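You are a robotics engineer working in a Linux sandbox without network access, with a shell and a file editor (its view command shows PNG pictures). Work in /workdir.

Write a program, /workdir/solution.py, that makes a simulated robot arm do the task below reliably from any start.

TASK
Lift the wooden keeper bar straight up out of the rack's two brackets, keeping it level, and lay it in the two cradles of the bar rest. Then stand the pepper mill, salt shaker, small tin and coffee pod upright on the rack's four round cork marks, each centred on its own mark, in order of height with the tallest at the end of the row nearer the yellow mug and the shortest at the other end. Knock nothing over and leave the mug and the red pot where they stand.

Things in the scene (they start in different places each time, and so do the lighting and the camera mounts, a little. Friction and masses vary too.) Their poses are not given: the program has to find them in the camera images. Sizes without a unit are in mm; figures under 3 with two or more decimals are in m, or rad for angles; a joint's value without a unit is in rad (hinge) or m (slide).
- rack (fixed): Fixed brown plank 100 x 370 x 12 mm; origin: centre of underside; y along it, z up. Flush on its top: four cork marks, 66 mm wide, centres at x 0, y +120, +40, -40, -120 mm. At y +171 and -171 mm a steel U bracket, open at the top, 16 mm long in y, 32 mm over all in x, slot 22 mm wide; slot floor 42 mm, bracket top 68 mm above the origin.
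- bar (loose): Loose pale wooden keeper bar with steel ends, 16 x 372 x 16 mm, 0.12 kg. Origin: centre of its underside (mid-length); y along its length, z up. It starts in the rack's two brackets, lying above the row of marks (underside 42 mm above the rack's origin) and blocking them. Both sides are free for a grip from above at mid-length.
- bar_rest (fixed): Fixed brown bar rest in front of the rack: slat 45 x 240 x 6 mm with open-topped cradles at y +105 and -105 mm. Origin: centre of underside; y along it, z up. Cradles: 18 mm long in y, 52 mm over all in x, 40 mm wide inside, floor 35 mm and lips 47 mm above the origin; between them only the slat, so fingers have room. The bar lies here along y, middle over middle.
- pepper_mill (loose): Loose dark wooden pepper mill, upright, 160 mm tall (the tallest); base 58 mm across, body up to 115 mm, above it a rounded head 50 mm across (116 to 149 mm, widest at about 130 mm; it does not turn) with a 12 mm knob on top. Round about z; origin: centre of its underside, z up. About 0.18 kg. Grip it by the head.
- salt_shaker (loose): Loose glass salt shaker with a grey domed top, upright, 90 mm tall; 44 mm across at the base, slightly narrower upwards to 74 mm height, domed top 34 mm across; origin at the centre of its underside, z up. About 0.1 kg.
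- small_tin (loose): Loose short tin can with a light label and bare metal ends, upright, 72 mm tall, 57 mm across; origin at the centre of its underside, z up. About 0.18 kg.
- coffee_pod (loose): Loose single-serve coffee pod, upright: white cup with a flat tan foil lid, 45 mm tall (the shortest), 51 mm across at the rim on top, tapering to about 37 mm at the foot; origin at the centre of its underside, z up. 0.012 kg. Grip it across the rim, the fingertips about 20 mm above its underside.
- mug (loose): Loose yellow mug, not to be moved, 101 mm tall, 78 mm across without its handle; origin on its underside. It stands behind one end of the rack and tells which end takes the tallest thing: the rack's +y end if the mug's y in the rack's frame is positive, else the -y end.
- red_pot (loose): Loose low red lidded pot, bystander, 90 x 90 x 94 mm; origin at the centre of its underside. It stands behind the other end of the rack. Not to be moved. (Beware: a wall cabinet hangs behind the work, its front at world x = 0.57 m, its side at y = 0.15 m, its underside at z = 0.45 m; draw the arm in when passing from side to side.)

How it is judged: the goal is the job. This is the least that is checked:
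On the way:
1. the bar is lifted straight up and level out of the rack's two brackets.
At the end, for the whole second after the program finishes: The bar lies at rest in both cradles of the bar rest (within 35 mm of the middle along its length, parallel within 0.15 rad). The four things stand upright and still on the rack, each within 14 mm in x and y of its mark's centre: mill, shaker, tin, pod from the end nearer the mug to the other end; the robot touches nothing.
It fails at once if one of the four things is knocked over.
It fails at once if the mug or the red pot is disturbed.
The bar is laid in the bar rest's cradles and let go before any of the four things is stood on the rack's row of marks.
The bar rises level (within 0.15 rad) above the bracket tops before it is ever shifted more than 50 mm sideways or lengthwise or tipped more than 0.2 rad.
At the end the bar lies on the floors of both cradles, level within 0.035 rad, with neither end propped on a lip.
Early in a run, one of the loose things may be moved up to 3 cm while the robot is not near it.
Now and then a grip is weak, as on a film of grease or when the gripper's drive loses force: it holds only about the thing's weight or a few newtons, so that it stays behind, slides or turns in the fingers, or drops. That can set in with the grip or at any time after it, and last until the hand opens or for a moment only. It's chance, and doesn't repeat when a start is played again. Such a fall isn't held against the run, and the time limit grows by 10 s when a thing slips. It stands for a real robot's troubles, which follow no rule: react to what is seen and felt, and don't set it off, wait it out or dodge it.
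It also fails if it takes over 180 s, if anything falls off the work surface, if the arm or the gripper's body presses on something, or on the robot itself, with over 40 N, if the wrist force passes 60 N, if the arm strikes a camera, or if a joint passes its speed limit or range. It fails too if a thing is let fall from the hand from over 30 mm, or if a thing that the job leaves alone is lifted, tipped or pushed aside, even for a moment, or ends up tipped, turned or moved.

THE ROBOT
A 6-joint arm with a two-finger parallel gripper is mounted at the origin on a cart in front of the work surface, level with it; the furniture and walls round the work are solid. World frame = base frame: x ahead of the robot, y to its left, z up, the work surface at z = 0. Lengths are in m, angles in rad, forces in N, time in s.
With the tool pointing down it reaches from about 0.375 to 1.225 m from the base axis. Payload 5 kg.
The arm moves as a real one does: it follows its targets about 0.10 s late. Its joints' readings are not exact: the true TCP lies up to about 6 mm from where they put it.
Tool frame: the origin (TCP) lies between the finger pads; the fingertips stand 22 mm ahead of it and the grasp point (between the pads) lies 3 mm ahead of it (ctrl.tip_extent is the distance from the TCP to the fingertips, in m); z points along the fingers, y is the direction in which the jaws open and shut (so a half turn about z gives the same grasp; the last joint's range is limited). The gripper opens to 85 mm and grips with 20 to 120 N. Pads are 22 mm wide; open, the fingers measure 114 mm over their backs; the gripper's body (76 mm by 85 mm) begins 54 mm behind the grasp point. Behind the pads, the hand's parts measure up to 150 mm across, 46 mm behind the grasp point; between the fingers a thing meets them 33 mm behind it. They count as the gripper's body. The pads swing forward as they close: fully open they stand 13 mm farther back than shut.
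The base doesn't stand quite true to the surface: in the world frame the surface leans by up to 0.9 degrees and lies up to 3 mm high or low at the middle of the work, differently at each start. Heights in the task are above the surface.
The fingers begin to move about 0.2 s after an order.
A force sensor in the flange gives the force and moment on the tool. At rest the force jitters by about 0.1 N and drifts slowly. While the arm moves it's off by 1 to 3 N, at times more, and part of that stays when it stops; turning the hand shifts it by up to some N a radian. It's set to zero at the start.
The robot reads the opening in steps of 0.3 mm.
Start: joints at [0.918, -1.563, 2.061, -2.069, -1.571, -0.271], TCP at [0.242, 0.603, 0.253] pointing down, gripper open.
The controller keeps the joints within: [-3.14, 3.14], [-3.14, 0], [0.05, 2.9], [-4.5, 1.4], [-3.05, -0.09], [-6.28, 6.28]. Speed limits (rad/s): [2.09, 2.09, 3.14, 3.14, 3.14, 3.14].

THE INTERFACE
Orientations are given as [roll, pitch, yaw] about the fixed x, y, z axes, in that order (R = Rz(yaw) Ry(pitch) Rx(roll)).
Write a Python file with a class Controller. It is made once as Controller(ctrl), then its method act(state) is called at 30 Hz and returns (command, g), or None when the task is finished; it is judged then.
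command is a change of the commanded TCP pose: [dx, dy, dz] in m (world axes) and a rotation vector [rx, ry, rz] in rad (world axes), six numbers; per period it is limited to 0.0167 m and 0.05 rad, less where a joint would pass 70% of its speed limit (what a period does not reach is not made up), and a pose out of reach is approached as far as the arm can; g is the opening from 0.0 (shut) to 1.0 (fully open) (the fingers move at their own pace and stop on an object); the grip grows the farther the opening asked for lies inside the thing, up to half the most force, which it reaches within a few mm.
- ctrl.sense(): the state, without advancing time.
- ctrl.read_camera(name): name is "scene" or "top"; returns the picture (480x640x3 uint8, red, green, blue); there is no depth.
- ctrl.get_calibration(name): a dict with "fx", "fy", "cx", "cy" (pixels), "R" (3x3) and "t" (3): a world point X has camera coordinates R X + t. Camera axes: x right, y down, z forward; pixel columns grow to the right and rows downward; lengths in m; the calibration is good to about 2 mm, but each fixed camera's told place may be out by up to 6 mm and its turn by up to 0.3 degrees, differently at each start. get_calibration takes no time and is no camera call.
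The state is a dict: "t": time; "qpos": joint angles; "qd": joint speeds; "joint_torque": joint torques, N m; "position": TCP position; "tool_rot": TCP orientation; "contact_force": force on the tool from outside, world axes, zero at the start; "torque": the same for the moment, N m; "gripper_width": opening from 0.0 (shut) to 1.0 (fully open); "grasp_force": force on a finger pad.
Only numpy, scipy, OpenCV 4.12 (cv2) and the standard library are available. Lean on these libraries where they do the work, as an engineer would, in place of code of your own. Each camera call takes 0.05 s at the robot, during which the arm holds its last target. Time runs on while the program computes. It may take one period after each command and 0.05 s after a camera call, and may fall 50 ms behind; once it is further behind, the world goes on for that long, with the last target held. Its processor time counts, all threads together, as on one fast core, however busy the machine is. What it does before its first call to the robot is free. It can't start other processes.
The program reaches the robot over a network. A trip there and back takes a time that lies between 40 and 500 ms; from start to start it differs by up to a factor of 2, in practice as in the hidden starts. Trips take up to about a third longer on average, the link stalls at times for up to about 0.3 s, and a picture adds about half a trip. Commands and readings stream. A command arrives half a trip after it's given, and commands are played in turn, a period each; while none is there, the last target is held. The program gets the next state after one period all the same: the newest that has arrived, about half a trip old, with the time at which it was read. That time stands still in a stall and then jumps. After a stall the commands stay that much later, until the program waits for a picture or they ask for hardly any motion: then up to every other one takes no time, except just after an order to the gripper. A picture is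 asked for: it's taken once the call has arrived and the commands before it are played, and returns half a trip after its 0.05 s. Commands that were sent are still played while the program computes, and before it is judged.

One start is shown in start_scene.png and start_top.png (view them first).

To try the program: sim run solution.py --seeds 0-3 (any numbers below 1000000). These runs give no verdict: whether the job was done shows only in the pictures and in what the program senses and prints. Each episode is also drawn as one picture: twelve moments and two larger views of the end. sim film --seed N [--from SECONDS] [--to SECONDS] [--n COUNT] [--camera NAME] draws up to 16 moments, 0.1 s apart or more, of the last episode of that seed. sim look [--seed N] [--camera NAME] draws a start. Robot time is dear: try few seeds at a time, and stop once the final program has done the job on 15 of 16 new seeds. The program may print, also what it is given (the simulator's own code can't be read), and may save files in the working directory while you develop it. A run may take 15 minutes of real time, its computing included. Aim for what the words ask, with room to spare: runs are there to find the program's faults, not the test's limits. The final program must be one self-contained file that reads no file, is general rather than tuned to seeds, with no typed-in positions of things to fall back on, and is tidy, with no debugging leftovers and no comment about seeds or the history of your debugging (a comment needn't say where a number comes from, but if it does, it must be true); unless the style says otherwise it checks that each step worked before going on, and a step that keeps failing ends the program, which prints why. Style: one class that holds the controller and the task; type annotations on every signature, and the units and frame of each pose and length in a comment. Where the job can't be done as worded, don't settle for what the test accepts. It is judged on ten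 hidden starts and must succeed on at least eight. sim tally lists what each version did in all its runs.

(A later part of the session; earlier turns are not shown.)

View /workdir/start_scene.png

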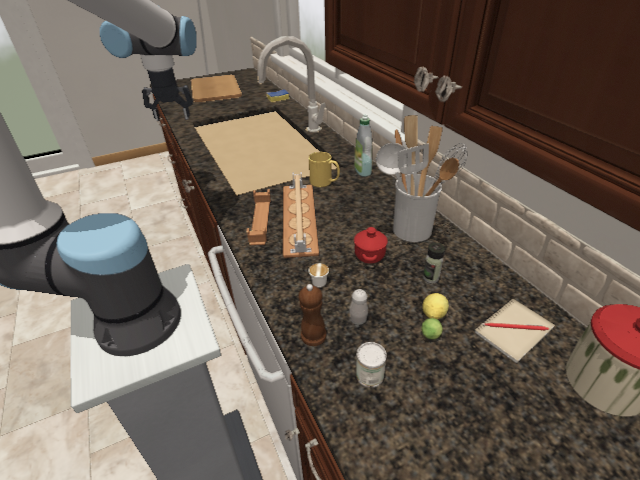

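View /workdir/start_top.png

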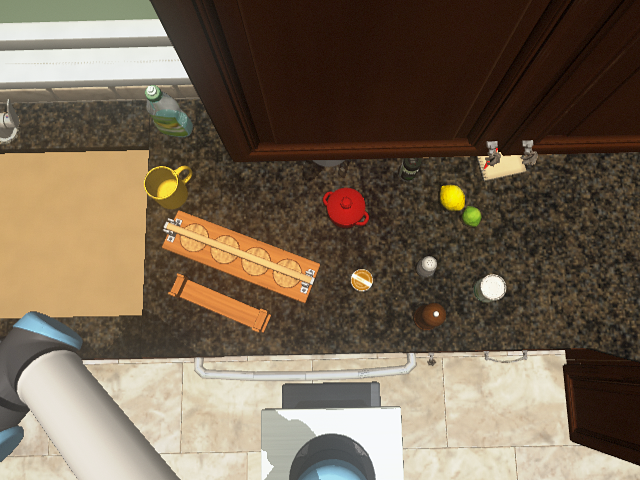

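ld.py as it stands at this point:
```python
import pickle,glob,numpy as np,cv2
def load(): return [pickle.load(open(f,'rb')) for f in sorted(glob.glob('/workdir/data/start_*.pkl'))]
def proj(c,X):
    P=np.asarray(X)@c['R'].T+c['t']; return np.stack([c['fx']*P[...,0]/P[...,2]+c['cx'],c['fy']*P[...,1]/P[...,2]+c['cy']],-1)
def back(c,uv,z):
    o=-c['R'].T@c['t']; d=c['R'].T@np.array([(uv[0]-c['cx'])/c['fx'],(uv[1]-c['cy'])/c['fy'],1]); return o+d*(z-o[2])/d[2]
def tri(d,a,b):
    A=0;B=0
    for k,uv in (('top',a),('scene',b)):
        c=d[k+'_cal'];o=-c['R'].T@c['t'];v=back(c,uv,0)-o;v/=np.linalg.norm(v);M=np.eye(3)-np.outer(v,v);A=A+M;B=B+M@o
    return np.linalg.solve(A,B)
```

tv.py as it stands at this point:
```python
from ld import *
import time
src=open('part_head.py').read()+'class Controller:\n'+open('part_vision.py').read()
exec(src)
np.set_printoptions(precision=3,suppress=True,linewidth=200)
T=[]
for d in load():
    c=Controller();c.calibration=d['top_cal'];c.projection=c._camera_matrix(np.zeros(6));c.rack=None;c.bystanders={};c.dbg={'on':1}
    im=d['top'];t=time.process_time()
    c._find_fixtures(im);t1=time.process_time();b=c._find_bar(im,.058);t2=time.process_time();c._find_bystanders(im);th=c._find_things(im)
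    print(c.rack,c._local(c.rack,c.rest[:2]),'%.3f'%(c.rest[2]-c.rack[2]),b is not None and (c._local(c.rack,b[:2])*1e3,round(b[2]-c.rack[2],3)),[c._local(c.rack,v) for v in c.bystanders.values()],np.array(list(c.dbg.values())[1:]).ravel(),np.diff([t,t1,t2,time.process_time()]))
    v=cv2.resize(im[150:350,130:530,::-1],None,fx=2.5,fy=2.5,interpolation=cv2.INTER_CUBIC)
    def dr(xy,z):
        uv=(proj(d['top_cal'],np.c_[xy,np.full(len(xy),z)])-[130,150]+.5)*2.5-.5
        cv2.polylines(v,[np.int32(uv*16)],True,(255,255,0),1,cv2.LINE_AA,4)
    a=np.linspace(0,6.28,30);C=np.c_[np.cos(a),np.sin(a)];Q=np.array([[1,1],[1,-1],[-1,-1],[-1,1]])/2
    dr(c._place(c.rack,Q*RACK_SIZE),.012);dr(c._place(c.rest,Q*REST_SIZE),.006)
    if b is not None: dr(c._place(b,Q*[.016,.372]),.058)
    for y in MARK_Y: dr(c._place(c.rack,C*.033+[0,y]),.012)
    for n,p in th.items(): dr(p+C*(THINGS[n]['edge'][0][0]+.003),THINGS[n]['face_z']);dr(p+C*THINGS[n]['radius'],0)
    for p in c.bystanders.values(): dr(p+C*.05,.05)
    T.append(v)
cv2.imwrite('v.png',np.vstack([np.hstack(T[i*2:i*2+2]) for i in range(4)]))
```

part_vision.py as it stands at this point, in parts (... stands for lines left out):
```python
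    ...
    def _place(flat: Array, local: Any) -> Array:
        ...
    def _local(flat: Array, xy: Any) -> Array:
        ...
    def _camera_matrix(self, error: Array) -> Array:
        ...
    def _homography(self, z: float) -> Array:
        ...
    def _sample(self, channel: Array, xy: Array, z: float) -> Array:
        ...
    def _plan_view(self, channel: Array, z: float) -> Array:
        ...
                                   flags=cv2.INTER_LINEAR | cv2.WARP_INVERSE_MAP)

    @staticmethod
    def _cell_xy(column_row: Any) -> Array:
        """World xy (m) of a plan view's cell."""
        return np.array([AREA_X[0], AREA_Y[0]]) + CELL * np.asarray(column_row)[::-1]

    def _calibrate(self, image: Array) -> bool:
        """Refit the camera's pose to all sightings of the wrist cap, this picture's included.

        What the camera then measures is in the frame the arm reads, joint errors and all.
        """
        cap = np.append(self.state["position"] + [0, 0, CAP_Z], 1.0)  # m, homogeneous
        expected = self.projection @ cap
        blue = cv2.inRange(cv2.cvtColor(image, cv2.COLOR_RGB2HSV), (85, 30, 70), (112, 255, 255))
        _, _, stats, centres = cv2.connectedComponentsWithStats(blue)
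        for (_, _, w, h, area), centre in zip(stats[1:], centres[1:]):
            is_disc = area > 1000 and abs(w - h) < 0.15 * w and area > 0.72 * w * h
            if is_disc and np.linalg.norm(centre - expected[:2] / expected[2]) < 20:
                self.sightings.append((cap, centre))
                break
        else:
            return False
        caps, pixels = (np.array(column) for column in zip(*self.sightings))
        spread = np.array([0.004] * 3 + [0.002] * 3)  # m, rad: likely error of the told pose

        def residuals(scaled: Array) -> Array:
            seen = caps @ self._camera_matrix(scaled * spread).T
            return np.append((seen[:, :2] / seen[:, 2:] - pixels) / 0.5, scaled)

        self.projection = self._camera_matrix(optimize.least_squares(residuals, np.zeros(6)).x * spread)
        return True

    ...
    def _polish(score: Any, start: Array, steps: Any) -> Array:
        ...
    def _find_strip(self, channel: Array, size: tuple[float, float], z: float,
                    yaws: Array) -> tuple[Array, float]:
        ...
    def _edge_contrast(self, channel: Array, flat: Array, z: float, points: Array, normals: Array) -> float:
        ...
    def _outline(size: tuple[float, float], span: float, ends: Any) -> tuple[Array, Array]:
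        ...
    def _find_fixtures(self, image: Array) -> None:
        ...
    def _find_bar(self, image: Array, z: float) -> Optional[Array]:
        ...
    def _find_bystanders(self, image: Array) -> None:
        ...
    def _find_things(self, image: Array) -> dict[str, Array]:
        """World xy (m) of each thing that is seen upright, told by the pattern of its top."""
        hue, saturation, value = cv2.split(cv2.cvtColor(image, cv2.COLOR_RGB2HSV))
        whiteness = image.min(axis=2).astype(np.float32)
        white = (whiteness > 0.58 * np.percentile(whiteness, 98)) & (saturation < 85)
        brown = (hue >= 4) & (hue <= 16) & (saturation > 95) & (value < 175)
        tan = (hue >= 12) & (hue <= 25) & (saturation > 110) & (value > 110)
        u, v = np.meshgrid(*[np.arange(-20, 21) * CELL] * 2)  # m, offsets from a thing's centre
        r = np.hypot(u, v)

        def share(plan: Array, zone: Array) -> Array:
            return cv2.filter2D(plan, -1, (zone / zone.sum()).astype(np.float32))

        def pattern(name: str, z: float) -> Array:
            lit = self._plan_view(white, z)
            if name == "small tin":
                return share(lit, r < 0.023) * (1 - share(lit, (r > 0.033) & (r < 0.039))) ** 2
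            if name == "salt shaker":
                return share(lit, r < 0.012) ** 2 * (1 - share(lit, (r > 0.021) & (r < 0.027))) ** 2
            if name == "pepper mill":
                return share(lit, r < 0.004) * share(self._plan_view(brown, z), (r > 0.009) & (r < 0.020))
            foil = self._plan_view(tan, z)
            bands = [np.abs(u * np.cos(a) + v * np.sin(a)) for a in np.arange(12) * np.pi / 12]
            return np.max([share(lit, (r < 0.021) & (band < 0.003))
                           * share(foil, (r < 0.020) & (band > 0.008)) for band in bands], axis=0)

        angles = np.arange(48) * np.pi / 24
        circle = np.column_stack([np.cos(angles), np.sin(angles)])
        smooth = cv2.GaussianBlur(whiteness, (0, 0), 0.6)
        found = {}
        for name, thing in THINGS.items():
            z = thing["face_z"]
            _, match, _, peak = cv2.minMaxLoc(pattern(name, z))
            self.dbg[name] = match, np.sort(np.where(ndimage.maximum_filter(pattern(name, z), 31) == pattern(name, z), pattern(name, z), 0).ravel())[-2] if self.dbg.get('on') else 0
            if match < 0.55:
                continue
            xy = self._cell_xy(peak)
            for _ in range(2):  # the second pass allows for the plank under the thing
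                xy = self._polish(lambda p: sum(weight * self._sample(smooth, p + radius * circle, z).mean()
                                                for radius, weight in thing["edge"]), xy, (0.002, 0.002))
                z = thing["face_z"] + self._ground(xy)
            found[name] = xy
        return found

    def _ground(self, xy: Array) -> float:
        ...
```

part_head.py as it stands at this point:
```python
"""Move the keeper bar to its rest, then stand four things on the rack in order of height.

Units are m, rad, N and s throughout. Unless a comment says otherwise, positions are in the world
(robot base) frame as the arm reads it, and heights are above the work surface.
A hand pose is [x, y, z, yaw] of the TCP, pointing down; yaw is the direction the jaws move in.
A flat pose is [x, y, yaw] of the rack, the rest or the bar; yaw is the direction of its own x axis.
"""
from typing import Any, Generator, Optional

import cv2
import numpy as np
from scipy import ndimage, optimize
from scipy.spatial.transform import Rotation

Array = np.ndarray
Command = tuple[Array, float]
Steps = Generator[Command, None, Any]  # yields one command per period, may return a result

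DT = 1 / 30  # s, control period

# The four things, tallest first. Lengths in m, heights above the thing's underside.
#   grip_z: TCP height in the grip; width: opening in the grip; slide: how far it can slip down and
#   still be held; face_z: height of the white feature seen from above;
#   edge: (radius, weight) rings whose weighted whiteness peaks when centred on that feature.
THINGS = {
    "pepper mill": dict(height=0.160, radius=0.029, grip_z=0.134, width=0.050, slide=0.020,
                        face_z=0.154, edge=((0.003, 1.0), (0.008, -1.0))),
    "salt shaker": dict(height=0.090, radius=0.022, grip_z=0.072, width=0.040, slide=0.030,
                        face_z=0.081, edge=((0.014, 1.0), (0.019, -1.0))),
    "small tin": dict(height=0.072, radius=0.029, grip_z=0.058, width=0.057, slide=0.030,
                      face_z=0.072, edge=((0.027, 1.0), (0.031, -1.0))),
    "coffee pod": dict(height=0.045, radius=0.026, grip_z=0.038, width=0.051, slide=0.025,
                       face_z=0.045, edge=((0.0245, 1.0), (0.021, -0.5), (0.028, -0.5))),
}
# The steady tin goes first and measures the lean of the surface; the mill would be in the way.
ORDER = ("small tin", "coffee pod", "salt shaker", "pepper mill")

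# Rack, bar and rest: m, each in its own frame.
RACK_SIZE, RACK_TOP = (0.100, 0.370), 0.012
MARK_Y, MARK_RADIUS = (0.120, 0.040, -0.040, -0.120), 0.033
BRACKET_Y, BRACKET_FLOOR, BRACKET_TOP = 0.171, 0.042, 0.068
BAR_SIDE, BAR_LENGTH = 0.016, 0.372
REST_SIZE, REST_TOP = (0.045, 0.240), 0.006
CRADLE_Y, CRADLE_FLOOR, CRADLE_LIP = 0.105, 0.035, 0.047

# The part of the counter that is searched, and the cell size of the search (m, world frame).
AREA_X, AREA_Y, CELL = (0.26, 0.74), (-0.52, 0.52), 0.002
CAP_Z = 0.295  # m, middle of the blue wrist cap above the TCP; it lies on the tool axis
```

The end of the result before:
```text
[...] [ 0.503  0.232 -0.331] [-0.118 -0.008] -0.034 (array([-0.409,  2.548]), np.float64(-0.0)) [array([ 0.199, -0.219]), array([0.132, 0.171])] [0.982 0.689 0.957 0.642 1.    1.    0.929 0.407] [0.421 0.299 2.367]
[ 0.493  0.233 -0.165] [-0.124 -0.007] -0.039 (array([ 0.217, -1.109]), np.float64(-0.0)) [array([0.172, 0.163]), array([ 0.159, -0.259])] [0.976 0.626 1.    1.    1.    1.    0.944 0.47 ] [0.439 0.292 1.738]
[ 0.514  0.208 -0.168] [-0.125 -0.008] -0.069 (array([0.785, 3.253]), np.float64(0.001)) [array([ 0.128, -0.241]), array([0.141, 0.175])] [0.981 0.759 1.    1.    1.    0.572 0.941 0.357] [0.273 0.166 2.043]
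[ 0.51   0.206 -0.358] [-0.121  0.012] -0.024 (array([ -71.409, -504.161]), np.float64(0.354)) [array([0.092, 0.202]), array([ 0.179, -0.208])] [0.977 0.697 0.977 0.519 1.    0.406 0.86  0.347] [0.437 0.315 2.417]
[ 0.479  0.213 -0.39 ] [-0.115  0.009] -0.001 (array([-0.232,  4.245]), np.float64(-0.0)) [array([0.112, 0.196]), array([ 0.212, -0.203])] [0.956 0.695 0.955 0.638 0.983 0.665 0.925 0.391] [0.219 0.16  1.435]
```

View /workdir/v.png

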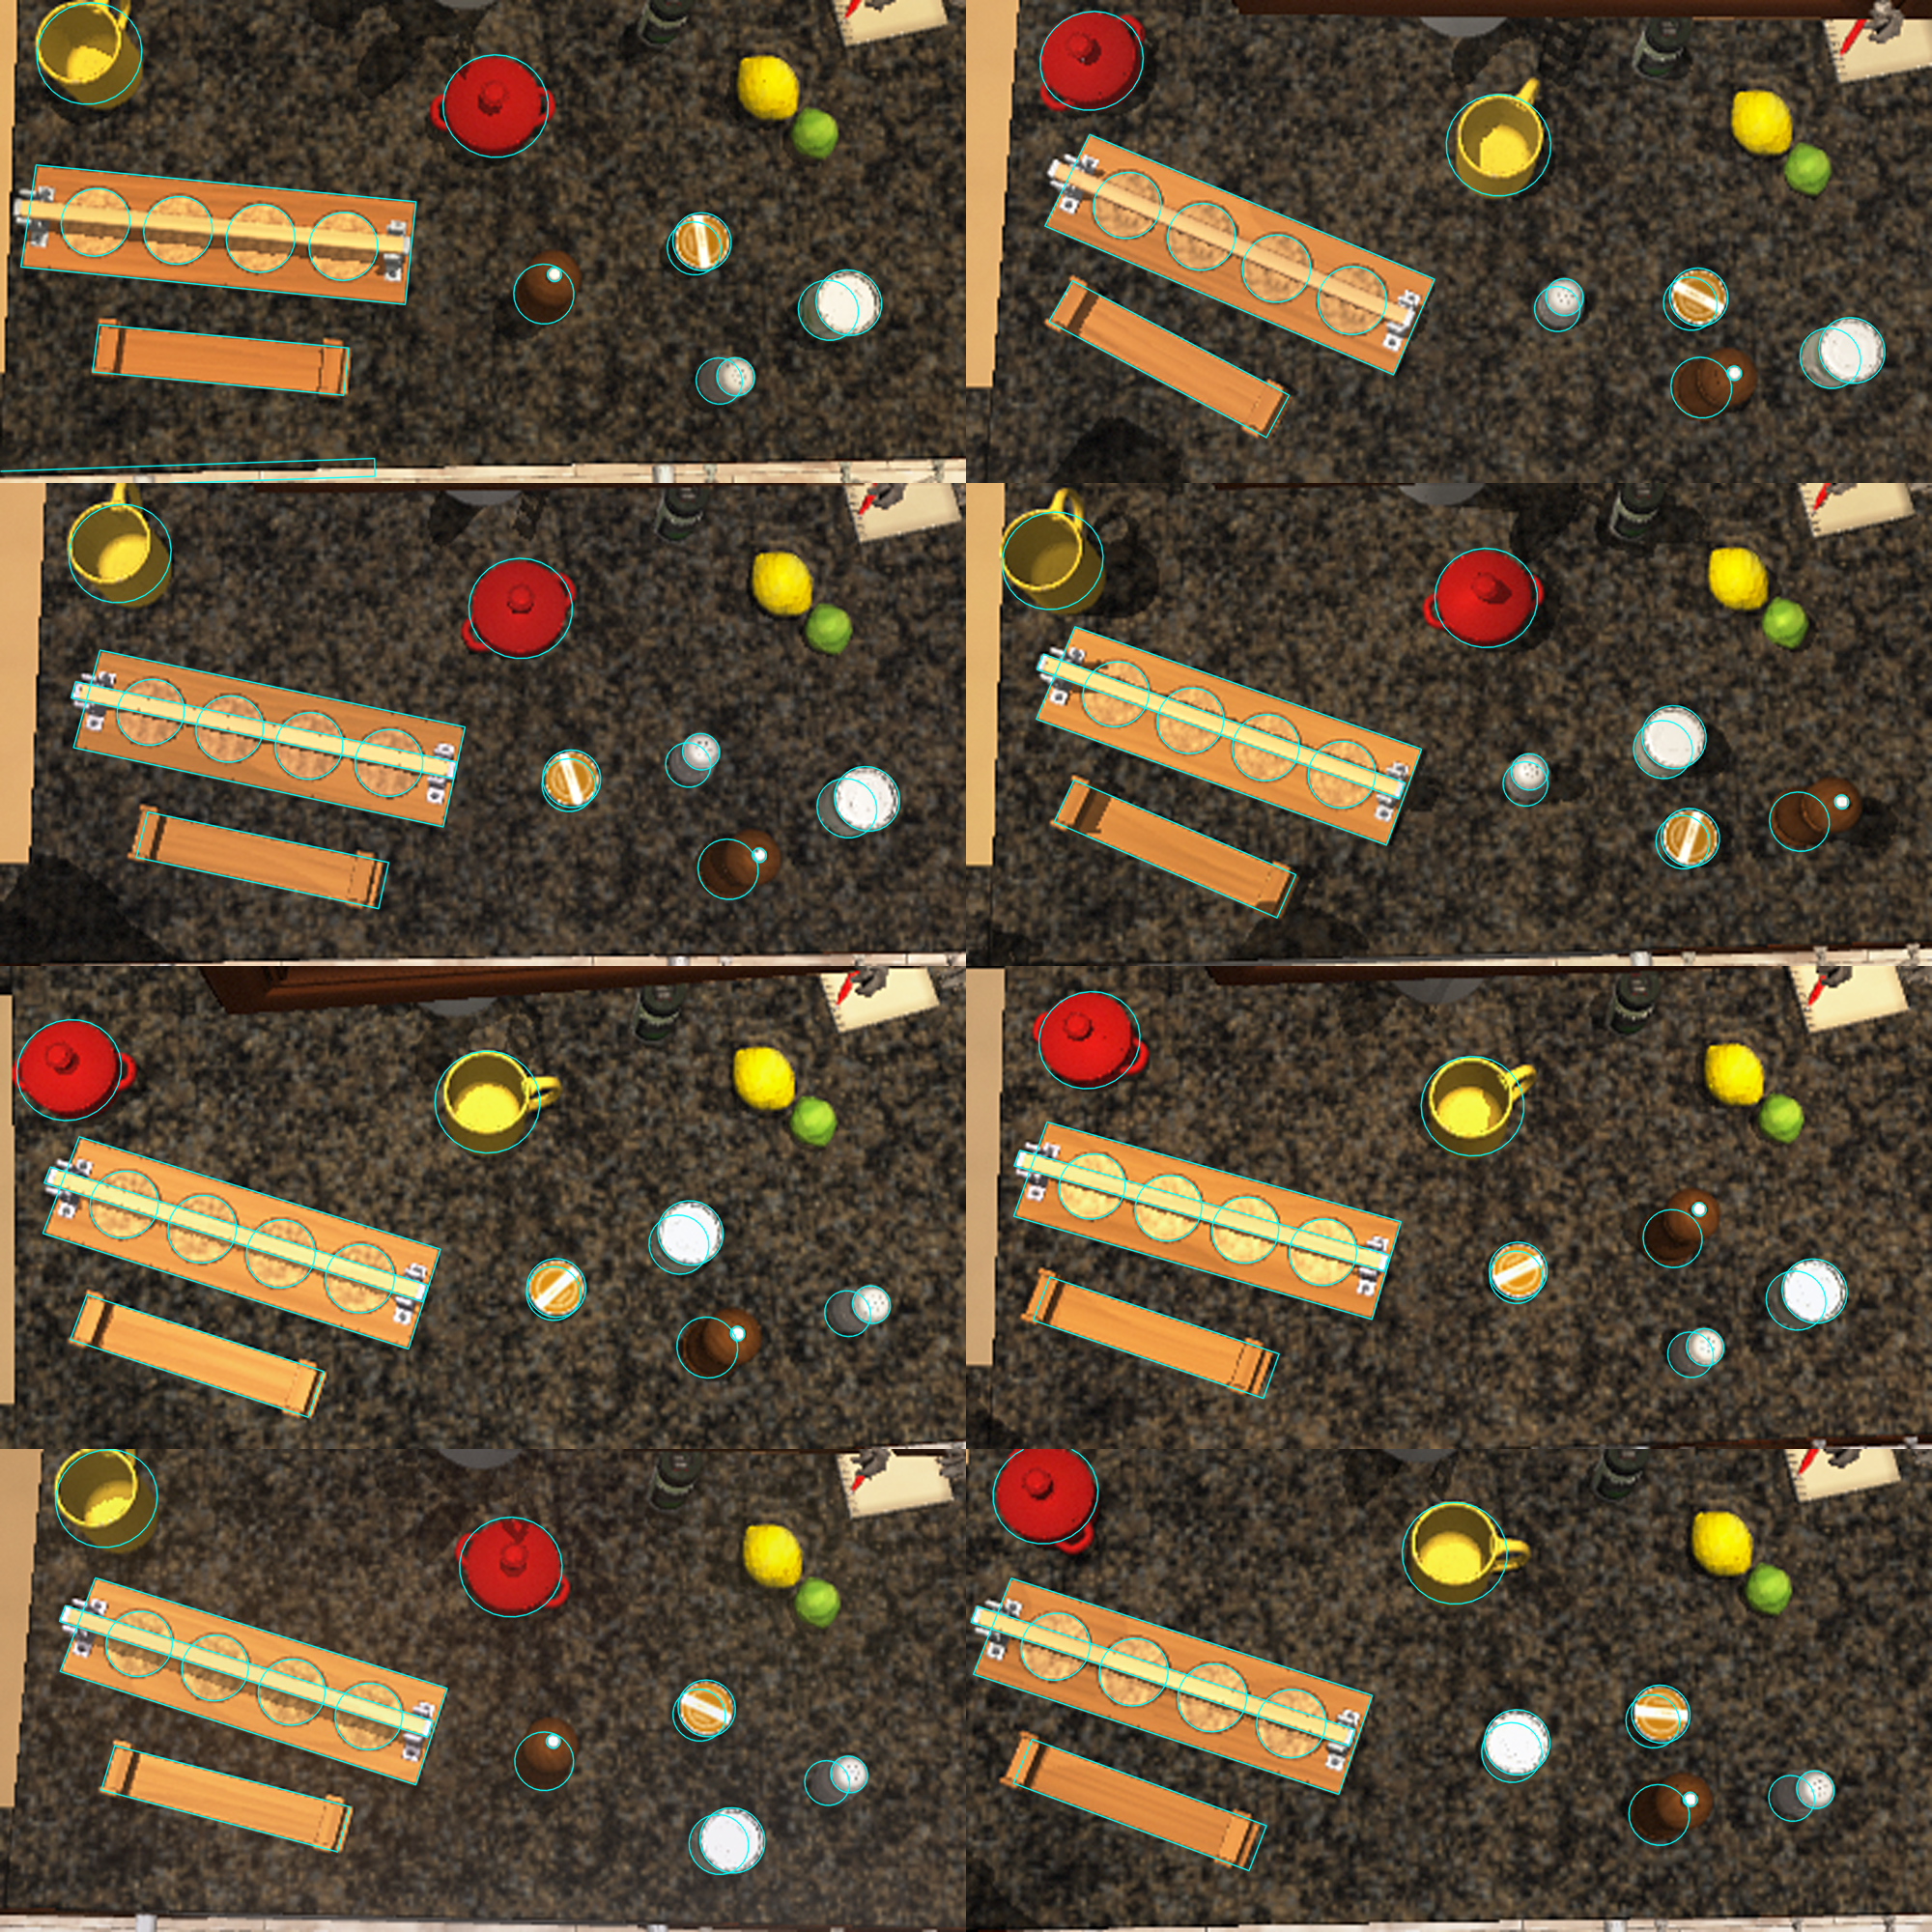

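```bash
cd /workdir; cat > part_motion.py <<'E'
    # ------------------------------------------------------------------ moving

    def _step(self, target: Array) -> Steps:
        """One period: command the hand pose `target`."""
        change = target - self.pose
        self.pose = np.array(target, dtype=float)
        yield np.array([*change[:3], 0.0, 0.0, change[3]]), float(np.clip(self.opening / STROKE, 0, 1))

    def _wait(self, seconds: float) -> Steps:
        """Hold the commanded pose."""
        for _ in range(round(seconds / DT)):
            yield from self._step(self.pose)

    def _measured_pose(self) -> Array:
        """The hand pose as last read."""
        yaw = self.state["tool_rot"][2] - np.pi / 2
        return np.append(self.state["position"], self.pose[3] + self._wrap(yaw - self.pose[3], 2 * np.pi))

    @staticmethod
    def _wrap(angle: float, period: float = np.pi) -> float:
        """An angle (rad) reduced to within half a period of zero."""
        return (angle + period / 2) % period - period / 2

    def _width(self) -> float:
        """The opening as last read, m."""
        return self.state["gripper_width"] * STROKE

    def _settle(self) -> Steps:
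        """Wait until the readings show the free hand at rest where it was sent."""
        goal = self.pose.copy()
        for _ in range(3):
            deadline = self.state["t"] + 1.5
            while self.state["t"] < deadline:
                if np.all(np.abs(self._measured_pose() - goal) < (0.0005, 0.0005, 0.0005, 0.003)):
                    return
                yield from self._step(self.pose)
            self.pose = self._measured_pose()  # the controller cut part of a command
            yield from self._move(goal, 0.05)
        raise RuntimeError(f"the arm does not reach {goal.round(3)}")

    @staticmethod
    def _path(start: Array, goal: Array, count: int) -> Array:
        """Hand poses on a straight line, bent to keep within reach and clear of the wall cabinet."""
        path = np.linspace(start, goal, count)
        radius = np.hypot(path[:, 0], path[:, 1])
        path[:, :2] *= np.maximum(min(INNER_REACH, radius[0], radius[-1]) / radius, 1)[:, None]
        beside_cabinet = np.maximum(path[:, 1] - CABINET_Y - WRIST_RADIUS, 0)
        fade = np.linspace(0, np.linalg.norm(goal[:2] - start[:2]), count)
        limit = np.maximum.reduce([CABINET_X - WRIST_RADIUS + beside_cabinet, start[0] - fade, goal[0] - fade[::-1]])
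        path[:, 0] = np.minimum(path[:, 0], limit)
        return path

    def _move(self, goal: Any, speed: float, acceleration: float = 1.5) -> Steps:
        """Move smoothly to the hand pose `goal` at up to `speed` (m/s) and `acceleration` (m/s^2)."""
        goal = np.array(goal, dtype=float)
        path = self._path(self.pose, goal, 50)
        length = max(np.linalg.norm(np.diff(path[:, :3], axis=0), axis=1).sum(),
                     abs(goal[3] - self.pose[3]) * speed / TURN_SPEED)
        if length < 1e-5:
            return
        speed = min(speed, np.sqrt(acceleration * length))
        ramp = int(np.ceil(speed / acceleration / DT))
        path = self._path(self.pose, goal, int(np.ceil(length / speed / DT)) + 1)
        path = np.pad(path, ((ramp - 1, ramp - 1), (0, 0)), mode="edge")
        for pose in np.lib.stride_tricks.sliding_window_view(path, ramp, axis=0).mean(axis=2)[1:]:
            yield from self._step(pose)

    def _move_z(self, z: float, speed: float, acceleration: float = 1.5) -> Steps:
        """Move straight up or down to the TCP height z (m)."""
        yield from self._move([*self.pose[:2], z, self.pose[3]], speed, acceleration)

    def _mean_force(self, seconds: float = 0.15) -> Steps:
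        """Hold still and return the mean force on the tool (N, world axes)."""
        readings = []
        for _ in range(round(seconds / DT)):
            yield from self._step(self.pose)
            readings.append(self.state["contact_force"])
        return np.mean(readings, axis=0)

E
cat >> part_head.py <<'E'
# Robot.
STROKE = 0.085  # m, full opening
TURN_SPEED = 1.0  # rad/s, of the hand
INNER_REACH = 0.41  # m, paths keep this far from the base axis
WRIST_RADIUS = 0.06  # m, with a margin
CABINET_X, CABINET_Y = 0.57, 0.15  # m, front and side of the wall cabinet

E
python3 - <<'E'
s=open('part_vision.py').read()
s=s.replace('''    def _calibrate(''','''    def _counter_only(self, image: Array) -> Array:
        """The picture with the pale floor in front of the counter blacked out."""
        floor = np.array([[[COUNTER_X, -0.7], [COUNTER_X, 0.7], [-0.3, 0.7], [-0.3, -0.7]]])  # m
        corners = cv2.perspectiveTransform(floor, self._homography(0.0))
        return cv2.fillPoly(image.copy(), corners.round().astype(np.int32), (0, 0, 0))

    def _calibrate(''')
s=s.replace('''            return cv2.filter2D(plan, -1, (zone / zone.sum()).astype(np.float32))''','''            zone = zone[zone.any(axis=1)][:, zone.any(axis=0)]
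            return cv2.filter2D(plan, -1, (zone / zone.sum()).astype(np.float32))''')
s=s.replace('''        white = (whiteness > 0.58 * np.percentile(whiteness, 98)) & (saturation < 85)
''','''        white = ((whiteness > 0.58 * np.percentile(whiteness, 99)) & (saturation < 85)).astype(np.uint8)
        for y in (-BRACKET_Y, BRACKET_Y):  # the steel brackets look white too
            foot = self._place(self.rack, [[x, y + dy] for x in (-0.036, 0.036) for dy in (-0.011, 0.016)] * np.array([1, 1]))
            foot = self._place(self.rack, [[x, y * scale] for x in (-0.036, 0.036) for scale in (0.94, 1.1)])
            corners = [cv2.perspectiveTransform(foot[None], self._homography(z)) for z in (RACK_TOP, BRACKET_TOP)]
            cv2.fillConvexPoly(white, cv2.convexHull(np.hstack(corners).round().astype(np.int32)), 0)
''')
s='\n'.join(l for l in s.split('\n') if 'np.array([1, 1]))' not in l)
import re
s=re.sub(r"            self.dbg\[name\].*\n","""            if self.dbg.get('on'): self.dbg[name] = match, cv2.circle(pattern(name, z), peak, 15, 0, -1).max()\n""",s)
open('part_vision.py','w').write(s)
s=open('part_head.py').read()
s=s.replace("CAP_Z =","COUNTER_X = 0.31  # m, just behind the counter's front edge\nCAP_Z =").replace("(0.26, 0.74)","(0.28, 0.72)")
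open('part_head.py','w').write(s)
s=open('tv.py').read()
s=s.replace("im=d['top'];","cv2.setNumThreads(1);im=c._counter_only(d['top']);")
open('tv.py','w').write(s)
E
python3 tv.py
python3 -c "
from ld import *
for d in load():
    g=d['top'].min(2)[:,500:540].mean(1); r=300+np.argmax(g[300:]>110); print(back(d['top_cal'],(520,r),0).round(3))"
cat > p2.txt <<'E'
class Controller:
    def __init__(self,ctrl):
        self.ctrl=ctrl;self.calibration=ctrl.get_calibration('top');self.projection=self._camera_matrix(np.zeros(6));self.rack=None;self.dbg={};self.sightings=[];self.opening=STROKE;self.gen=self.run();self.tag=''
        self.f=open('/workdir/p2.log','w')
    def act(self,st):
        self.state=st
        c=next(self.gen,None)
        if self.tag: print(self.tag,'%.2f'%st['t'],(self.pose[:3]*1e3).round(1),((st['position']-self.pose[:3])*1e3).round(1),st['contact_force'].round(1),'g%.2f w%.2f F%.1f'%(self.opening*1e3,self._width()*1e3,st['grasp_force']),file=self.f,flush=True)
        return c
    def run(self):
        self.pose=np.zeros(4);self.pose=self._measured_pose()
        im=self._counter_only(self.ctrl.read_camera('top'));self._find_fixtures(im);p=self._find_things(im)['small tin'];print(p)
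        yield from self._move([*p,.25,-.3],.45);yield from self._settle();print(self._calibrate(self.ctrl.read_camera('top')))
        p=self._find_things(im)['small tin'];print(p)
        yield from self._move([*p,.25,-.3],.45);yield from self._move_z(.066,.3);yield from self._settle()
        self.tag='close';self.opening=.04;yield from self._wait(1.3);w=self._width()
        self.tag='ease'
        for d in (4,3,2,1.5,1,.5,0,-.3,.3,1):
            self.opening=w-d*1e-3;yield from self._wait(.7)
            if d==0: pass
        self.opening=w-.0005;yield from self._wait(.7)
        while self.state['grasp_force']>12: self.opening+=.0002;yield from self._wait(.7)
        self.tag='lift';yield from self._move_z(.076,.05);yield from self._wait(.7)
        self.tag='down';f=self.state['contact_force'][2]
        while self.state['contact_force'][2]-f<4 and self.pose[2]>.06: yield from self._step(self.pose-[0,0,.008/30,0])
        self.tag='hold';yield from self._wait(1)
        self.tag='open';self.opening=.08;yield from self._wait(1)
E
cat part_head.py p2.txt part_vision.py part_motion.py > probe2.py; sim run probe2.py --seeds 1; awk 'NR%4==0' p2.log
```

```text
[ 0.494  0.24  -0.116] [-0.119 -0.015] 0.005 (array([ 0.73 , -0.554]), np.float64(0.001)) [array([0.156, 0.138]), array([ 0.143, -0.253])] [1.    0.465 0.954 0.303 1.    0.404 0.722 0.122] [0.437 0.316 0.509]
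[ 0.506  0.207 -0.4  ] [-0.12   0.021] -0.077 (array([0.769, 3.272]), np.float64(0.002)) [array([ 0.188, -0.193]), array([0.106, 0.2  ])] [0.997 0.508 1.    0.573 0.981 0.475 0.936 0.102] [0.392 0.16  0.49 ]
[ 0.487  0.2   -0.225] [-0.117 -0.021] 0.006 (array([-0.577, -1.044]), np.float64(0.001)) [array([0.142, 0.179]), array([ 0.169, -0.215])] [0.961 0.454 0.997 0.548 1.    0.515 0.908 0.088] [0.239 0.165 0.484]
[ 0.497  0.209 -0.375] [-0.122  0.009] -0.053 (array([-0.176,  1.15 ]), np.float64(-0.001)) [array([0.099, 0.218]), array([ 0.206, -0.196])] [0.988 0.397 0.984 0.468 0.989 0.433 0.859 0.123] [0.222 0.154 0.601]
[ 0.504  0.216 -0.38 ] [-0.116  0.006] -0.005 (array([ 0.38 , -0.977]), np.float64(-0.0)) [array([ 0.193, -0.187]), array([0.103, 0.204])] [0.999 0.584 1.    0.573 1.    0.748 0.944 0.441] [0.387 0.257 0.763]
[ 0.505  0.227 -0.319] [-0.124  0.013] -0.040 (array([ 0.68 , -1.469]), np.float64(0.0)) [array([ 0.173, -0.223]), array([0.131, 0.157])] [0.954 0.52  0.978 0.493 1.    0.465 0.964 0.211] [0.417 0.306 0.807]
[ 0.499  0.207 -0.285] [-0.119 -0.011] 0.055 (array([0.548, 1.334]), np.float64(0.002)) [array([0.123, 0.189]), array([ 0.177, -0.21 ])] [1.    0.431 1.    0.427 1.    0.491 0.952 0.795] [0.426 0.308 0.819]
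[ 0.503  0.232 -0.331] [-0.118 -0.008] -0.034 (array([-0.409,  2.548]), np.float64(-0.0)) [array([ 0.199, -0.219]), array([0.129, 0.169])] [0.982 0.486 0.957 0.61  1.    0.469 0.813 0.147] [0.416 0.292 0.52 ]
[ 0.493  0.233 -0.165] [-0.124 -0.007] -0.039 (array([ 0.217, -1.109]), np.float64(-0.0)) [array([0.167, 0.161]), array([ 0.159, -0.259])] [0.976 0.464 1.    0.587 1.    0.454 0.944 0.372] [0.425 0.29  0.826]
[ 0.514  0.208 -0.168] [-0.125 -0.008] -0.069 (array([0.785, 3.253]), np.float64(0.001)) [array([ 0.128, -0.241]), array([0.137, 0.175])] [0.981 0.389 1.    0.436 1.    0.455 0.75  0.14 ] [0.417 0.263 0.799]
[ 0.51   0.206 -0.358] [-0.121  0.012] -0.024 (array([ 0.568, -2.949]), np.float64(0.001)) [array([0.093, 0.203]), array([ 0.179, -0.208])] [0.977 0.506 0.977 0.29  1.    0.423 0.86  0.071] [0.416 0.294 0.828]
[ 0.479  0.213 -0.39 ] [-0.115 -0.   ] 0.004 (array([-0.232,  4.245]), np.float64(-0.0)) [array([0.112, 0.196]), array([ 0.212, -0.203])] [0.956 0.499 0.977 0.497 0.98  0.552 0.889 0.091] [0.406 0.255 0.479]
[ 0.266 -0.446  0.   ]
[ 0.269 -0.431  0.   ]
[ 0.269 -0.445  0.   ]
[ 0.268 -0.442  0.   ]
[ 0.261 -0.433  0.   ]
[ 0.257 -0.442  0.   ]
[ 0.267 -0.468  0.   ]
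[ 0.273 -0.464  0.   ]
[ 0.259 -0.436  0.   ]
[ 0.264 -0.455  0.   ]
[ 0.266 -0.469  0.   ]
[ 0.255 -0.441  0.   ]
seed 1: ran (26.48 s, 0.2 s of it while the program computed)
  peaks (forces smoothed over 0.04 s; joint_speed as a share of its limit): {'wrist_N': 27.33, 'joint_speed': 0.59}
  printed:
    [ 0.41085747 -0.34554102]
    True
    [ 0.41502608 -0.3476028 ]
seed 1 drawn, picture: /workdir/pics/film_15_1.png
1 run
close 6.62 [ 415.  -347.6   66. ] [-0.1  0.1 -0. ] [1.  1.  0.4] g40.00 w85.07 F0.0
close 6.79 [ 415.  -347.6   66. ] [-0.  0. -0.] [1.2 0.7 0.4] g40.00 w85.07 F0.0
close 6.91 [ 415.  -347.6   66. ] [ 0.  0. -0.] [0.8 0.6 0.5] g40.00 w85.07 F0.0
close 7.05 [ 415.  -347.6   66. ] [ 0. -0.  0.] [1.  0.5 0.2] g40.00 w78.50 F0.0
close 7.19 [ 415.  -347.6   66. ] [ 0.1 -0.1  0.1] [-0.   0.6  0.7] g40.00 w58.79 F0.0
close 7.31 [ 415.  -347.6   66. ] [ 0.3 -0.4  0.5] [ 0.1  2.4 11.1] g40.00 w55.84 F61.7
close 7.46 [ 415.  -347.6   66. ] [ 0.3 -0.4  0.5] [ 0.1  2.  10.9] g40.00 w55.84 F61.7
close 7.58 [ 415.  -347.6   66. ] [ 0.3 -0.4  0.5] [-0.1  2.  10.8] g40.00 w55.84 F61.7
close 7.71 [ 415.  -347.6   66. ] [ 0.3 -0.4  0.5] [ 0.2  2.3 10.7] g40.00 w55.84 F61.7
ease 7.85 [ 415.  -347.6   66. ] [ 0.3 -0.4  0.5] [-0.   2.2 10.8] g51.84 w55.84 F61.7
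ease 7.99 [ 415.  -347.6   66. ] [ 0.3 -0.4  0.5] [ 0.3  2.2 10.9] g51.84 w55.84 F61.7
ease 8.12 [ 415.  -347.6   66. ] [ 0.3 -0.4  0.5] [-0.2  2.  11. ] g51.84 w55.84 F61.7
ease 8.26 [ 415.  -347.6   66. ] [ 0.3 -0.4  0.5] [ 0.1  1.9 10.7] g51.84 w55.84 F61.7
ease 8.37 [ 415.  -347.6   66. ] [ 0.3 -0.4  0.5] [-0.2  2.1 10.9] g51.84 w55.84 F61.7
ease 8.51 [ 415.  -347.6   66. ] [ 0.3 -0.4  0.5] [ 0.   1.9 10.9] g51.84 w55.84 F61.7
ease 8.66 [ 415.  -347.6   66. ] [ 0.3 -0.4  0.5] [-0.   2.  10.7] g52.84 w55.84 F61.7
ease 8.79 [ 415.  -347.6   66. ] [ 0.3 -0.4  0.5] [ 0.   2.4 10.8] g52.84 w55.84 F61.7
ease 8.93 [ 415.  -347.6   66. ] [ 0.3 -0.4  0.5] [-0.2  2.1 10.8] g52.84 w55.84 F61.7
ease 9.04 [ 415.  -347.6   66. ] [ 0.3 -0.4  0.5] [-0.1  2.1 10.7] g52.84 w55.84 F61.7
ease 9.19 [ 415.  -347.6   66. ] [ 0.3 -0.4  0.5] [ 0.   2.1 10.8] g52.84 w55.84 F61.7
ease 9.32 [ 415.  -347.6   66. ] [ 0.3 -0.4  0.5] [-0.1  2.2 10.9] g53.84 w55.84 F61.7
ease 9.41 [ 415.  -347.6   66. ] [ 0.3 -0.4  0.5] [ 0.1  2.3 11.1] g53.84 w55.84 F61.7
ease 9.58 [ 415.  -347.6   66. ] [ 0.3 -0.4  0.5] [-0.1  2.  10.7] g53.84 w55.84 F61.7
ease 9.73 [ 415.  -347.6   66. ] [ 0.3 -0.4  0.5] [-0.   2.2 10.9] g53.84 w55.84 F61.7
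ease 9.85 [ 415.  -347.6   66. ] [ 0.3 -0.4  0.5] [-0.2  2.2 10.9] g53.84 w55.84 F61.7
ease 9.98 [ 415.  -347.6   66. ] [ 0.2 -0.3  0.3] [0.2 0.4 1. ] g54.34 w56.17 F33.1
ease 10.11 [ 415.  -347.6   66. ] [ 0.  -0.1  0.1] [0.5 0.1 1.4] g54.34 w56.82 F7.8
ease 10.23 [ 415.  -347.6   66. ] [ 0.  -0.1  0.1] [ 0.8 -0.1  1.2] g54.34 w56.82 F7.7
ease 10.37 [ 415.  -347.6   66. ] [ 0.  -0.1  0.1] [ 0.8 -0.1  0.9] g54.34 w56.82 F7.7
ease 10.48 [ 415.  -347.6   66. ] [ 0.  -0.1  0.1] [ 0.8 -0.   1.2] g54.34 w56.82 F7.7
ease 10.66 [ 415.  -347.6   66. ] [ 0.  -0.1  0.1] [0.9 0.2 1.3] g54.84 w56.82 F7.7
ease 10.79 [ 415.  -347.6   66. ] [ 0.  -0.1  0.1] [ 1.  -0.2  1.2] g54.84 w56.82 F7.7
ease 10.91 [ 415.  -347.6   66. ] [ 0.  -0.1  0.1] [ 1.1 -0.1  1.1] g54.84 w56.82 F7.7
ease 11.05 [ 415.  -347.6   66. ] [ 0.  -0.1  0.1] [1.  0.1 1. ] g54.84 w56.82 F7.7
ease 11.18 [ 415.  -347.6   66. ] [ 0.1 -0.3  0.3] [-0.8  2.   9. ] g54.84 w55.84 F54.4
ease 11.33 [ 415.  -347.6   66. ] [ 0.1 -0.2  0.3] [-0.8  1.5  8.1] g54.84 w55.84 F54.4
ease 11.46 [ 415.  -347.6   66. ] [ 0.1 -0.2  0.3] [-0.8  1.6  8.3] g55.34 w55.84 F54.4
ease 11.57 [ 415.  -347.6   66. ] [ 0.1 -0.2  0.3] [-0.7  1.4  7.7] g55.34 w55.84 F54.4
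ease 11.73 [ 415.  -347.6   66. ] [ 0.1 -0.2  0.3] [-0.7  1.5  7.9] g55.34 w55.84 F54.4
ease 11.86 [ 415.  -347.6   66. ] [ 0.1 -0.2  0.3] [-0.7  1.5  8.1] g55.34 w55.84 F54.4
ease 11.99 [ 415.  -347.6   66. ] [ 0.1 -0.2  0.3] [-0.4  1.1  8.3] g55.34 w55.84 F54.4
ease 12.13 [ 415.  -347.6   66. ] [ 0.1 -0.2  0.3] [-0.9  1.3  8. ] g55.84 w55.84 F54.4
ease 12.23 [ 415.  -347.6   66. ] [ 0.1 -0.2  0.3] [-0.8  1.4  8.1] g55.84 w55.84 F54.4
ease 12.33 [ 415.  -347.6   66. ] [ 0.1 -0.2  0.3] [-0.7  1.2  8.2] g55.84 w55.84 F54.4
ease 12.47 [ 415.  -347.6   66. ] [ 0.1 -0.2  0.3] [-0.5  1.4  8.2] g55.84 w55.84 F54.4
ease 12.65 [ 415.  -347.6   66. ] [ 0.1 -0.2  0.2] [-0.3  1.2  7.1] g55.84 w55.84 F45.7
ease 12.79 [ 415.  -347.6   66. ] [ 0.1 -0.2  0.2] [-0.4  1.3  7. ] g56.14 w55.84 F45.7
ease 12.93 [ 415.  -347.6   66. ] [ 0.1 -0.2  0.2] [-0.4  0.8  7. ] g56.14 w55.84 F45.7
ease 13.07 [ 415.  -347.6   66. ] [ 0.1 -0.2  0.2] [-0.3  0.9  7. ] g56.14 w55.84 F45.7
ease 13.17 [ 415.  -347.6   66. ] [ 0.1 -0.2  0.2] [-0.5  1.4  7.1] g56.14 w55.84 F45.7
ease 13.31 [ 415.  -347.6   66. ] [ 0.1 -0.2  0.2] [0.4 0.4 4.8] g56.14 w56.17 F32.5
ease 13.43 [ 415.  -347.6   66. ] [ 0.1 -0.2  0.2] [0.5 0.5 4.5] g55.54 w56.17 F32.5
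ease 13.58 [ 415.  -347.6   66. ] [ 0.1 -0.2  0.2] [0.  0.4 4.8] g55.54 w56.17 F32.5
ease 13.72 [ 415.  -347.6   66. ] [ 0.1 -0.2  0.2] [-0.1  0.2  4.6] g55.54 w56.17 F32.5
ease 13.87 [ 415.  -347.6   66. ] [ 0.1 -0.2  0.2] [0.6 0.7 4.7] g55.54 w56.17 F32.5
ease 13.98 [ 415.  -347.6   66. ] [ 0.1 -0.2  0.2] [0.2 0.7 5.3] g55.54 w56.17 F35.7
ease 14.12 [ 415.  -347.6   66. ] [ 0.1 -0.2  0.2] [0.2 0.5 5. ] g55.54 w56.17 F35.7
ease 14.22 [ 415.  -347.6   66. ] [ 0.1 -0.2  0.2] [0.2 0.7 5. ] g54.84 w56.17 F35.7
ease 14.38 [ 415.  -347.6   66. ] [ 0.1 -0.2  0.2] [0.1 0.8 5.2] g54.84 w56.17 F35.7
ease 14.52 [ 415.  -347.6   66. ] [ 0.1 -0.2  0.2] [0.  0.7 5.1] g54.84 w56.17 F35.7
ease 14.66 [ 415.  -347.6   66. ] [ 0.1 -0.3  0.3] [-0.9  1.8  8.3] g54.84 w55.84 F54.4
ease 14.73 [ 415.  -347.6   66. ] [ 0.1 -0.2  0.3] [-0.9  1.9  8.2] g54.84 w55.84 F54.4
ease 14.91 [ 415.  -347.6   66. ] [ 0.1 -0.2  0.3] [-0.9  1.6  8.3] g55.34 w55.84 F54.4
ease 15.03 [ 415.  -347.6   66. ] [ 0.1 -0.2  0.3] [-0.8  1.6  8.4] g55.34 w55.84 F54.4
ease 15.18 [ 415.  -347.6   66. ] [ 0.1 -0.2  0.3] [-0.8  1.5  8.1] g55.34 w55.84 F54.4
ease 15.30 [ 415.  -347.6   66. ] [ 0.1 -0.2  0.3] [-1.   1.6  8.1] g55.34 w55.84 F54.4
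ease 15.46 [ 415.  -347.6   66. ] [ 0.1 -0.2  0.3] [-0.7  1.4  8.3] g55.34 w55.84 F54.4
ease 15.53 [ 415.  -347.6   66. ] [ 0.1 -0.2  0.3] [-0.7  1.6  8. ] g55.54 w55.84 F54.4
ease 15.72 [ 415.  -347.6   66. ] [ 0.1 -0.2  0.3] [-0.6  1.3  8.2] g55.54 w55.84 F54.4
ease 15.86 [ 415.  -347.6   66. ] [ 0.1 -0.2  0.3] [-0.9  1.7  8.1] g55.54 w55.84 F54.4
ease 15.98 [ 415.  -347.6   66. ] [ 0.1 -0.2  0.3] [-0.8  1.6  8.2] g55.54 w55.84 F54.4
ease 16.07 [ 415.  -347.6   66. ] [ 0.1 -0.3  0.3] [-0.9  1.6  8.1] g55.54 w55.84 F54.4
ease 16.26 [ 415.  -347.6   66. ] [ 0.1 -0.2  0.3] [-0.8  1.4  8.3] g55.74 w55.84 F54.4
ease 16.39 [ 415.  -347.6   66. ] [ 0.1 -0.2  0.3] [-0.9  1.7  8.1] g55.74 w55.84 F54.4
ease 16.50 [ 415.  -347.6   66. ] [ 0.1 -0.2  0.3] [-0.8  1.5  8.2] g55.74 w55.84 F54.4
ease 16.66 [ 415.  -347.6   66. ] [ 0.1 -0.2  0.3] [-0.7  1.7  8. ] g55.74 w55.84 F54.4
ease 16.76 [ 415.  -347.6   66. ] [ 0.1 -0.2  0.3] [-0.7  1.2  7.4] g55.74 w55.84 F50.2
ease 16.93 [ 415.  -347.6   66. ] [ 0.1 -0.2  0.3] [-0.8  1.3  7.4] g55.74 w55.84 F50.2
ease 17.06 [ 415.  -347.6   66. ] [ 0.1 -0.2  0.3] [-0.8  1.1  7.9] g55.94 w55.84 F50.2
ease 17.16 [ 415.  -347.6   66. ] [ 0.1 -0.2  0.3] [-0.6  1.2  7.8] g55.94 w55.84 F50.2
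ease 17.32 [ 415.  -347.6   66. ] [ 0.1 -0.2  0.3] [-0.9  1.4  7.5] g55.94 w55.84 F50.2
ease 17.45 [ 415.  -347.6   66. ] [ 0.1 -0.2  0.2] [-0.3  1.   6.1] g55.94 w56.17 F41.3
ease 17.60 [ 415.  -347.6   66. ] [ 0.1 -0.2  0.2] [-0.1  0.7  6.2] g55.94 w56.17 F41.2
ease 17.73 [ 415.  -347.6   66. ] [ 0.1 -0.2  0.2] [-0.4  1.   6.2] g56.14 w56.17 F41.2
ease 17.84 [ 415.  -347.6   66. ] [ 0.1 -0.2  0.2] [-0.4  1.   6. ] g56.14 w56.17 F41.2
ease 17.99 [ 415.  -347.6   66. ] [ 0.1 -0.2  0.2] [-0.2  0.9  5.9] g56.14 w56.17 F41.2
ease 18.10 [ 415.  -347.6   66. ] [ 0.1 -0.2  0.2] [0.1 0.6 4.1] g56.14 w56.17 F37.2
ease 18.24 [ 415.  -347.6   66. ] [ 0.1 -0.2  0.2] [0.3 0.3 4.8] g56.14 w56.17 F32.5
ease 18.39 [ 415.  -347.6   66. ] [ 0.1 -0.2  0.2] [0.5 0.1 4.4] g56.34 w56.17 F32.5
ease 18.52 [ 415.  -347.6   66. ] [ 0.1 -0.2  0.2] [0.3 0.3 4.9] g56.34 w56.17 F32.5
ease 18.65 [ 415.  -347.6   66. ] [ 0.1 -0.2  0.2] [0.2 0.3 4.7] g56.34 w56.17 F32.5
ease 18.78 [ 415.  -347.6   66. ] [ 0.1 -0.2  0.2] [0.5 0.  3. ] g56.34 w56.49 F25.3
ease 18.93 [ 415.  -347.6   66. ] [ 0.1 -0.2  0.1] [ 0.7 -0.1  3.3] g56.34 w56.49 F24.1
ease 19.04 [ 415.  -347.6   66. ] [ 0.1 -0.2  0.2] [ 0.7 -0.3  3.2] g56.54 w56.49 F24.1
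ease 19.19 [ 415.  -347.6   66. ] [ 0.1 -0.2  0.2] [ 0.8 -0.1  3.3] g56.54 w56.49 F24.1
ease 19.31 [ 415.  -347.6   66. ] [ 0.1 -0.2  0.2] [ 0.9 -0.5  3.4] g56.54 w56.49 F24.1
ease 19.46 [ 415.  -347.6   66. ] [ 0.1 -0.2  0.1] [ 0.8 -0.1  3.3] g56.54 w56.49 F24.1
ease 19.57 [ 415.  -347.6   66. ] [ 0.1 -0.1  0.1] [ 1.1 -0.4  2. ] g56.54 w56.49 F16.0
ease 19.73 [ 415.  -347.6   66. ] [ 0.1 -0.1  0.1] [ 0.9 -0.5  2.1] g56.54 w56.49 F16.0
ease 19.86 [ 415.  -347.6   66. ] [ 0.1 -0.1  0.1] [ 1.  -0.5  2.2] g56.74 w56.49 F16.0
ease 19.98 [ 415.  -347.6   66. ] [ 0.1 -0.1  0.1] [ 0.9 -0.3  2.2] g56.74 w56.49 F16.0
ease 20.11 [ 415.  -347.6   66. ] [ 0.1 -0.1  0.1] [ 1.  -0.5  2.1] g56.74 w56.49 F16.0
ease 20.26 [ 415.  -347.6   66. ] [ 0.1 -0.1  0.1] [ 0.6 -0.6  1.2] g56.74 w56.82 F8.6
ease 20.39 [ 415.  -347.6   66. ] [ 0.1 -0.1  0.1] [ 1.  -0.6  1.6] g56.74 w56.82 F8.6
lift 20.51 [ 415.  -347.6   71. ] [ 0.1 -0.1 -4.9] [ 1.  -0.5  1.1] g56.74 w56.82 F8.6
lift 20.65 [ 415.  -347.6   76. ] [ 0.1 -0.1 -9.9] [ 0.8 -0.6  1. ] g56.74 w56.82 F8.6
lift 20.77 [ 415.  -347.6   76. ] [-0.1  0.2 -9. ] [ 0.1  0.3 -2.4] g56.74 w56.82 F8.4
lift 20.93 [ 415.  -347.6   76. ] [-0.1  0.1 -3.3] [ 0.2  0.3 -2.4] g56.74 w56.82 F8.5
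lift 21.06 [ 415.  -347.6   76. ] [-0.   0.  -0.3] [ 0.4  0.2 -1.8] g56.74 w56.82 F8.5
lift 21.14 [ 415.  -347.6   76. ] [-0.   0.1 -0.1] [ 0.5 -0.  -2.4] g56.74 w56.82 F8.5
lift 21.31 [ 415.  -347.6   76. ] [-0.1  0.1 -0.1] [ 0.7 -0.1 -2.3] g56.74 w56.82 F8.5
down 21.47 [ 415.  -347.6   74.9] [-0.1  0.1  0.9] [ 0.7  0.  -2.6] g56.74 w56.82 F8.5
down 21.59 [ 415.  -347.6   73.9] [-0.1  0.1  2. ] [ 0.9  0.2 -2.3] g56.74 w56.82 F8.5
down 21.72 [ 415.  -347.6   72.8] [-0.1  0.1  2.7] [ 0.5  0.1 -2.3] g56.74 w56.82 F8.5
down 21.84 [ 415.  -347.6   71.7] [-0.1  0.1  3. ] [ 0.5  0.7 -1.8] g56.74 w56.82 F8.5
down 21.99 [ 415.  -347.6   70.7] [-0.1  0.1  2.9] [ 0.1  0.2 -2.2] g56.74 w56.82 F8.5
down 22.08 [ 415.  -347.6   69.6] [-0.1  0.1  3.2] [ 0.6  0.5 -2.1] g56.74 w56.82 F8.5
down 22.26 [ 415.  -347.6   68.5] [-0.1  0.1  2.9] [ 0.8  0.6 -1.8] g56.74 w56.82 F8.5
down 22.38 [ 415.  -347.6   67.5] [-0.1  0.1  3. ] [ 0.4  0.1 -1.5] g56.74 w56.82 F8.5
down 22.51 [ 415.  -347.6   66.4] [-0.1  0.1  3.2] [ 0.3  0.3 -1.4] g56.74 w56.82 F8.5
down 22.66 [ 415.  -347.6   65.3] [-0.1  0.1  3.1] [ 0.3  0.6 -1.3] g56.74 w56.82 F8.5
down 22.75 [ 415.  -347.6   64.3] [-0.1  0.1  3.4] [ 0.6  0.6 -1.6] g56.74 w56.82 F8.5
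down 22.89 [ 415.  -347.6   63.2] [-0.1  0.1  3.3] [ 1.   1.1 -1.4] g56.74 w56.82 F8.5
hold 23.04 [ 415.  -347.6   63.2] [ 0.1 -0.2  2.5] [-0.9  4.2 12.5] g56.74 w56.82 F10.3
hold 23.20 [ 415.  -347.6   63.2] [ 0.4 -0.6  1.8] [-4.   6.8 23.8] g56.74 w56.82 F12.4
hold 23.31 [ 415.  -347.6   63.2] [ 0.4 -0.8  1.1] [-5.1  6.1 26.9] g56.74 w56.82 F12.9
hold 23.45 [ 415.  -347.6   63.2] [ 0.4 -0.8  0.9] [-5.   6.6 26.7] g56.74 w56.82 F12.9
hold 23.59 [ 415.  -347.6   63.2] [ 0.4 -0.8  0.9] [-5.1  6.4 26.5] g56.74 w56.82 F12.9
hold 23.71 [ 415.  -347.6   63.2] [ 0.4 -0.8  0.9] [-4.8  6.3 26.4] g56.74 w56.82 F12.9
hold 23.86 [ 415.  -347.6   63.2] [ 0.4 -0.8  0.9] [-5.2  6.4 26.5] g56.74 w56.82 F12.9
open 23.96 [ 415.  -347.6   63.2] [ 0.4 -0.8  0.9] [-4.8  6.2 26.2] g80.00 w56.82 F12.9
open 24.13 [ 415.  -347.6   63.2] [ 0.4 -0.8  0.9] [-4.9  6.3 26.6] g80.00 w56.82 F12.9
open 24.25 [ 415.  -347.6   63.2] [ 0.4 -0.8  0.9] [-4.9  6.4 26.5] g80.00 w56.82 F12.9
open 24.39 [ 415.  -347.6   63.2] [ 0.4 -0.8  0.9] [ 1.4 -0.8  3.6] g80.00 w57.48 F0.7
open 24.52 [ 415.  -347.6   63.2] [ 0.  -0.   0.1] [ 0.8  0.5 -0. ] g80.00 w75.22 F0.0
open 24.66 [ 415.  -347.6   63.2] [-0. -0.  0.] [0.7 0.3 0.1] g80.00 w80.14 F0.0
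open 24.79 [ 415.  -347.6   63.2] [ 0. -0.  0.] [0.7 0.5 0.4] g80.00 w80.14 F0.0
open 24.92 [ 415.  -347.6   63.2] [-0.  0.  0.] [0.6 0.6 0.4] g80.00 w80.14 F0.0
```

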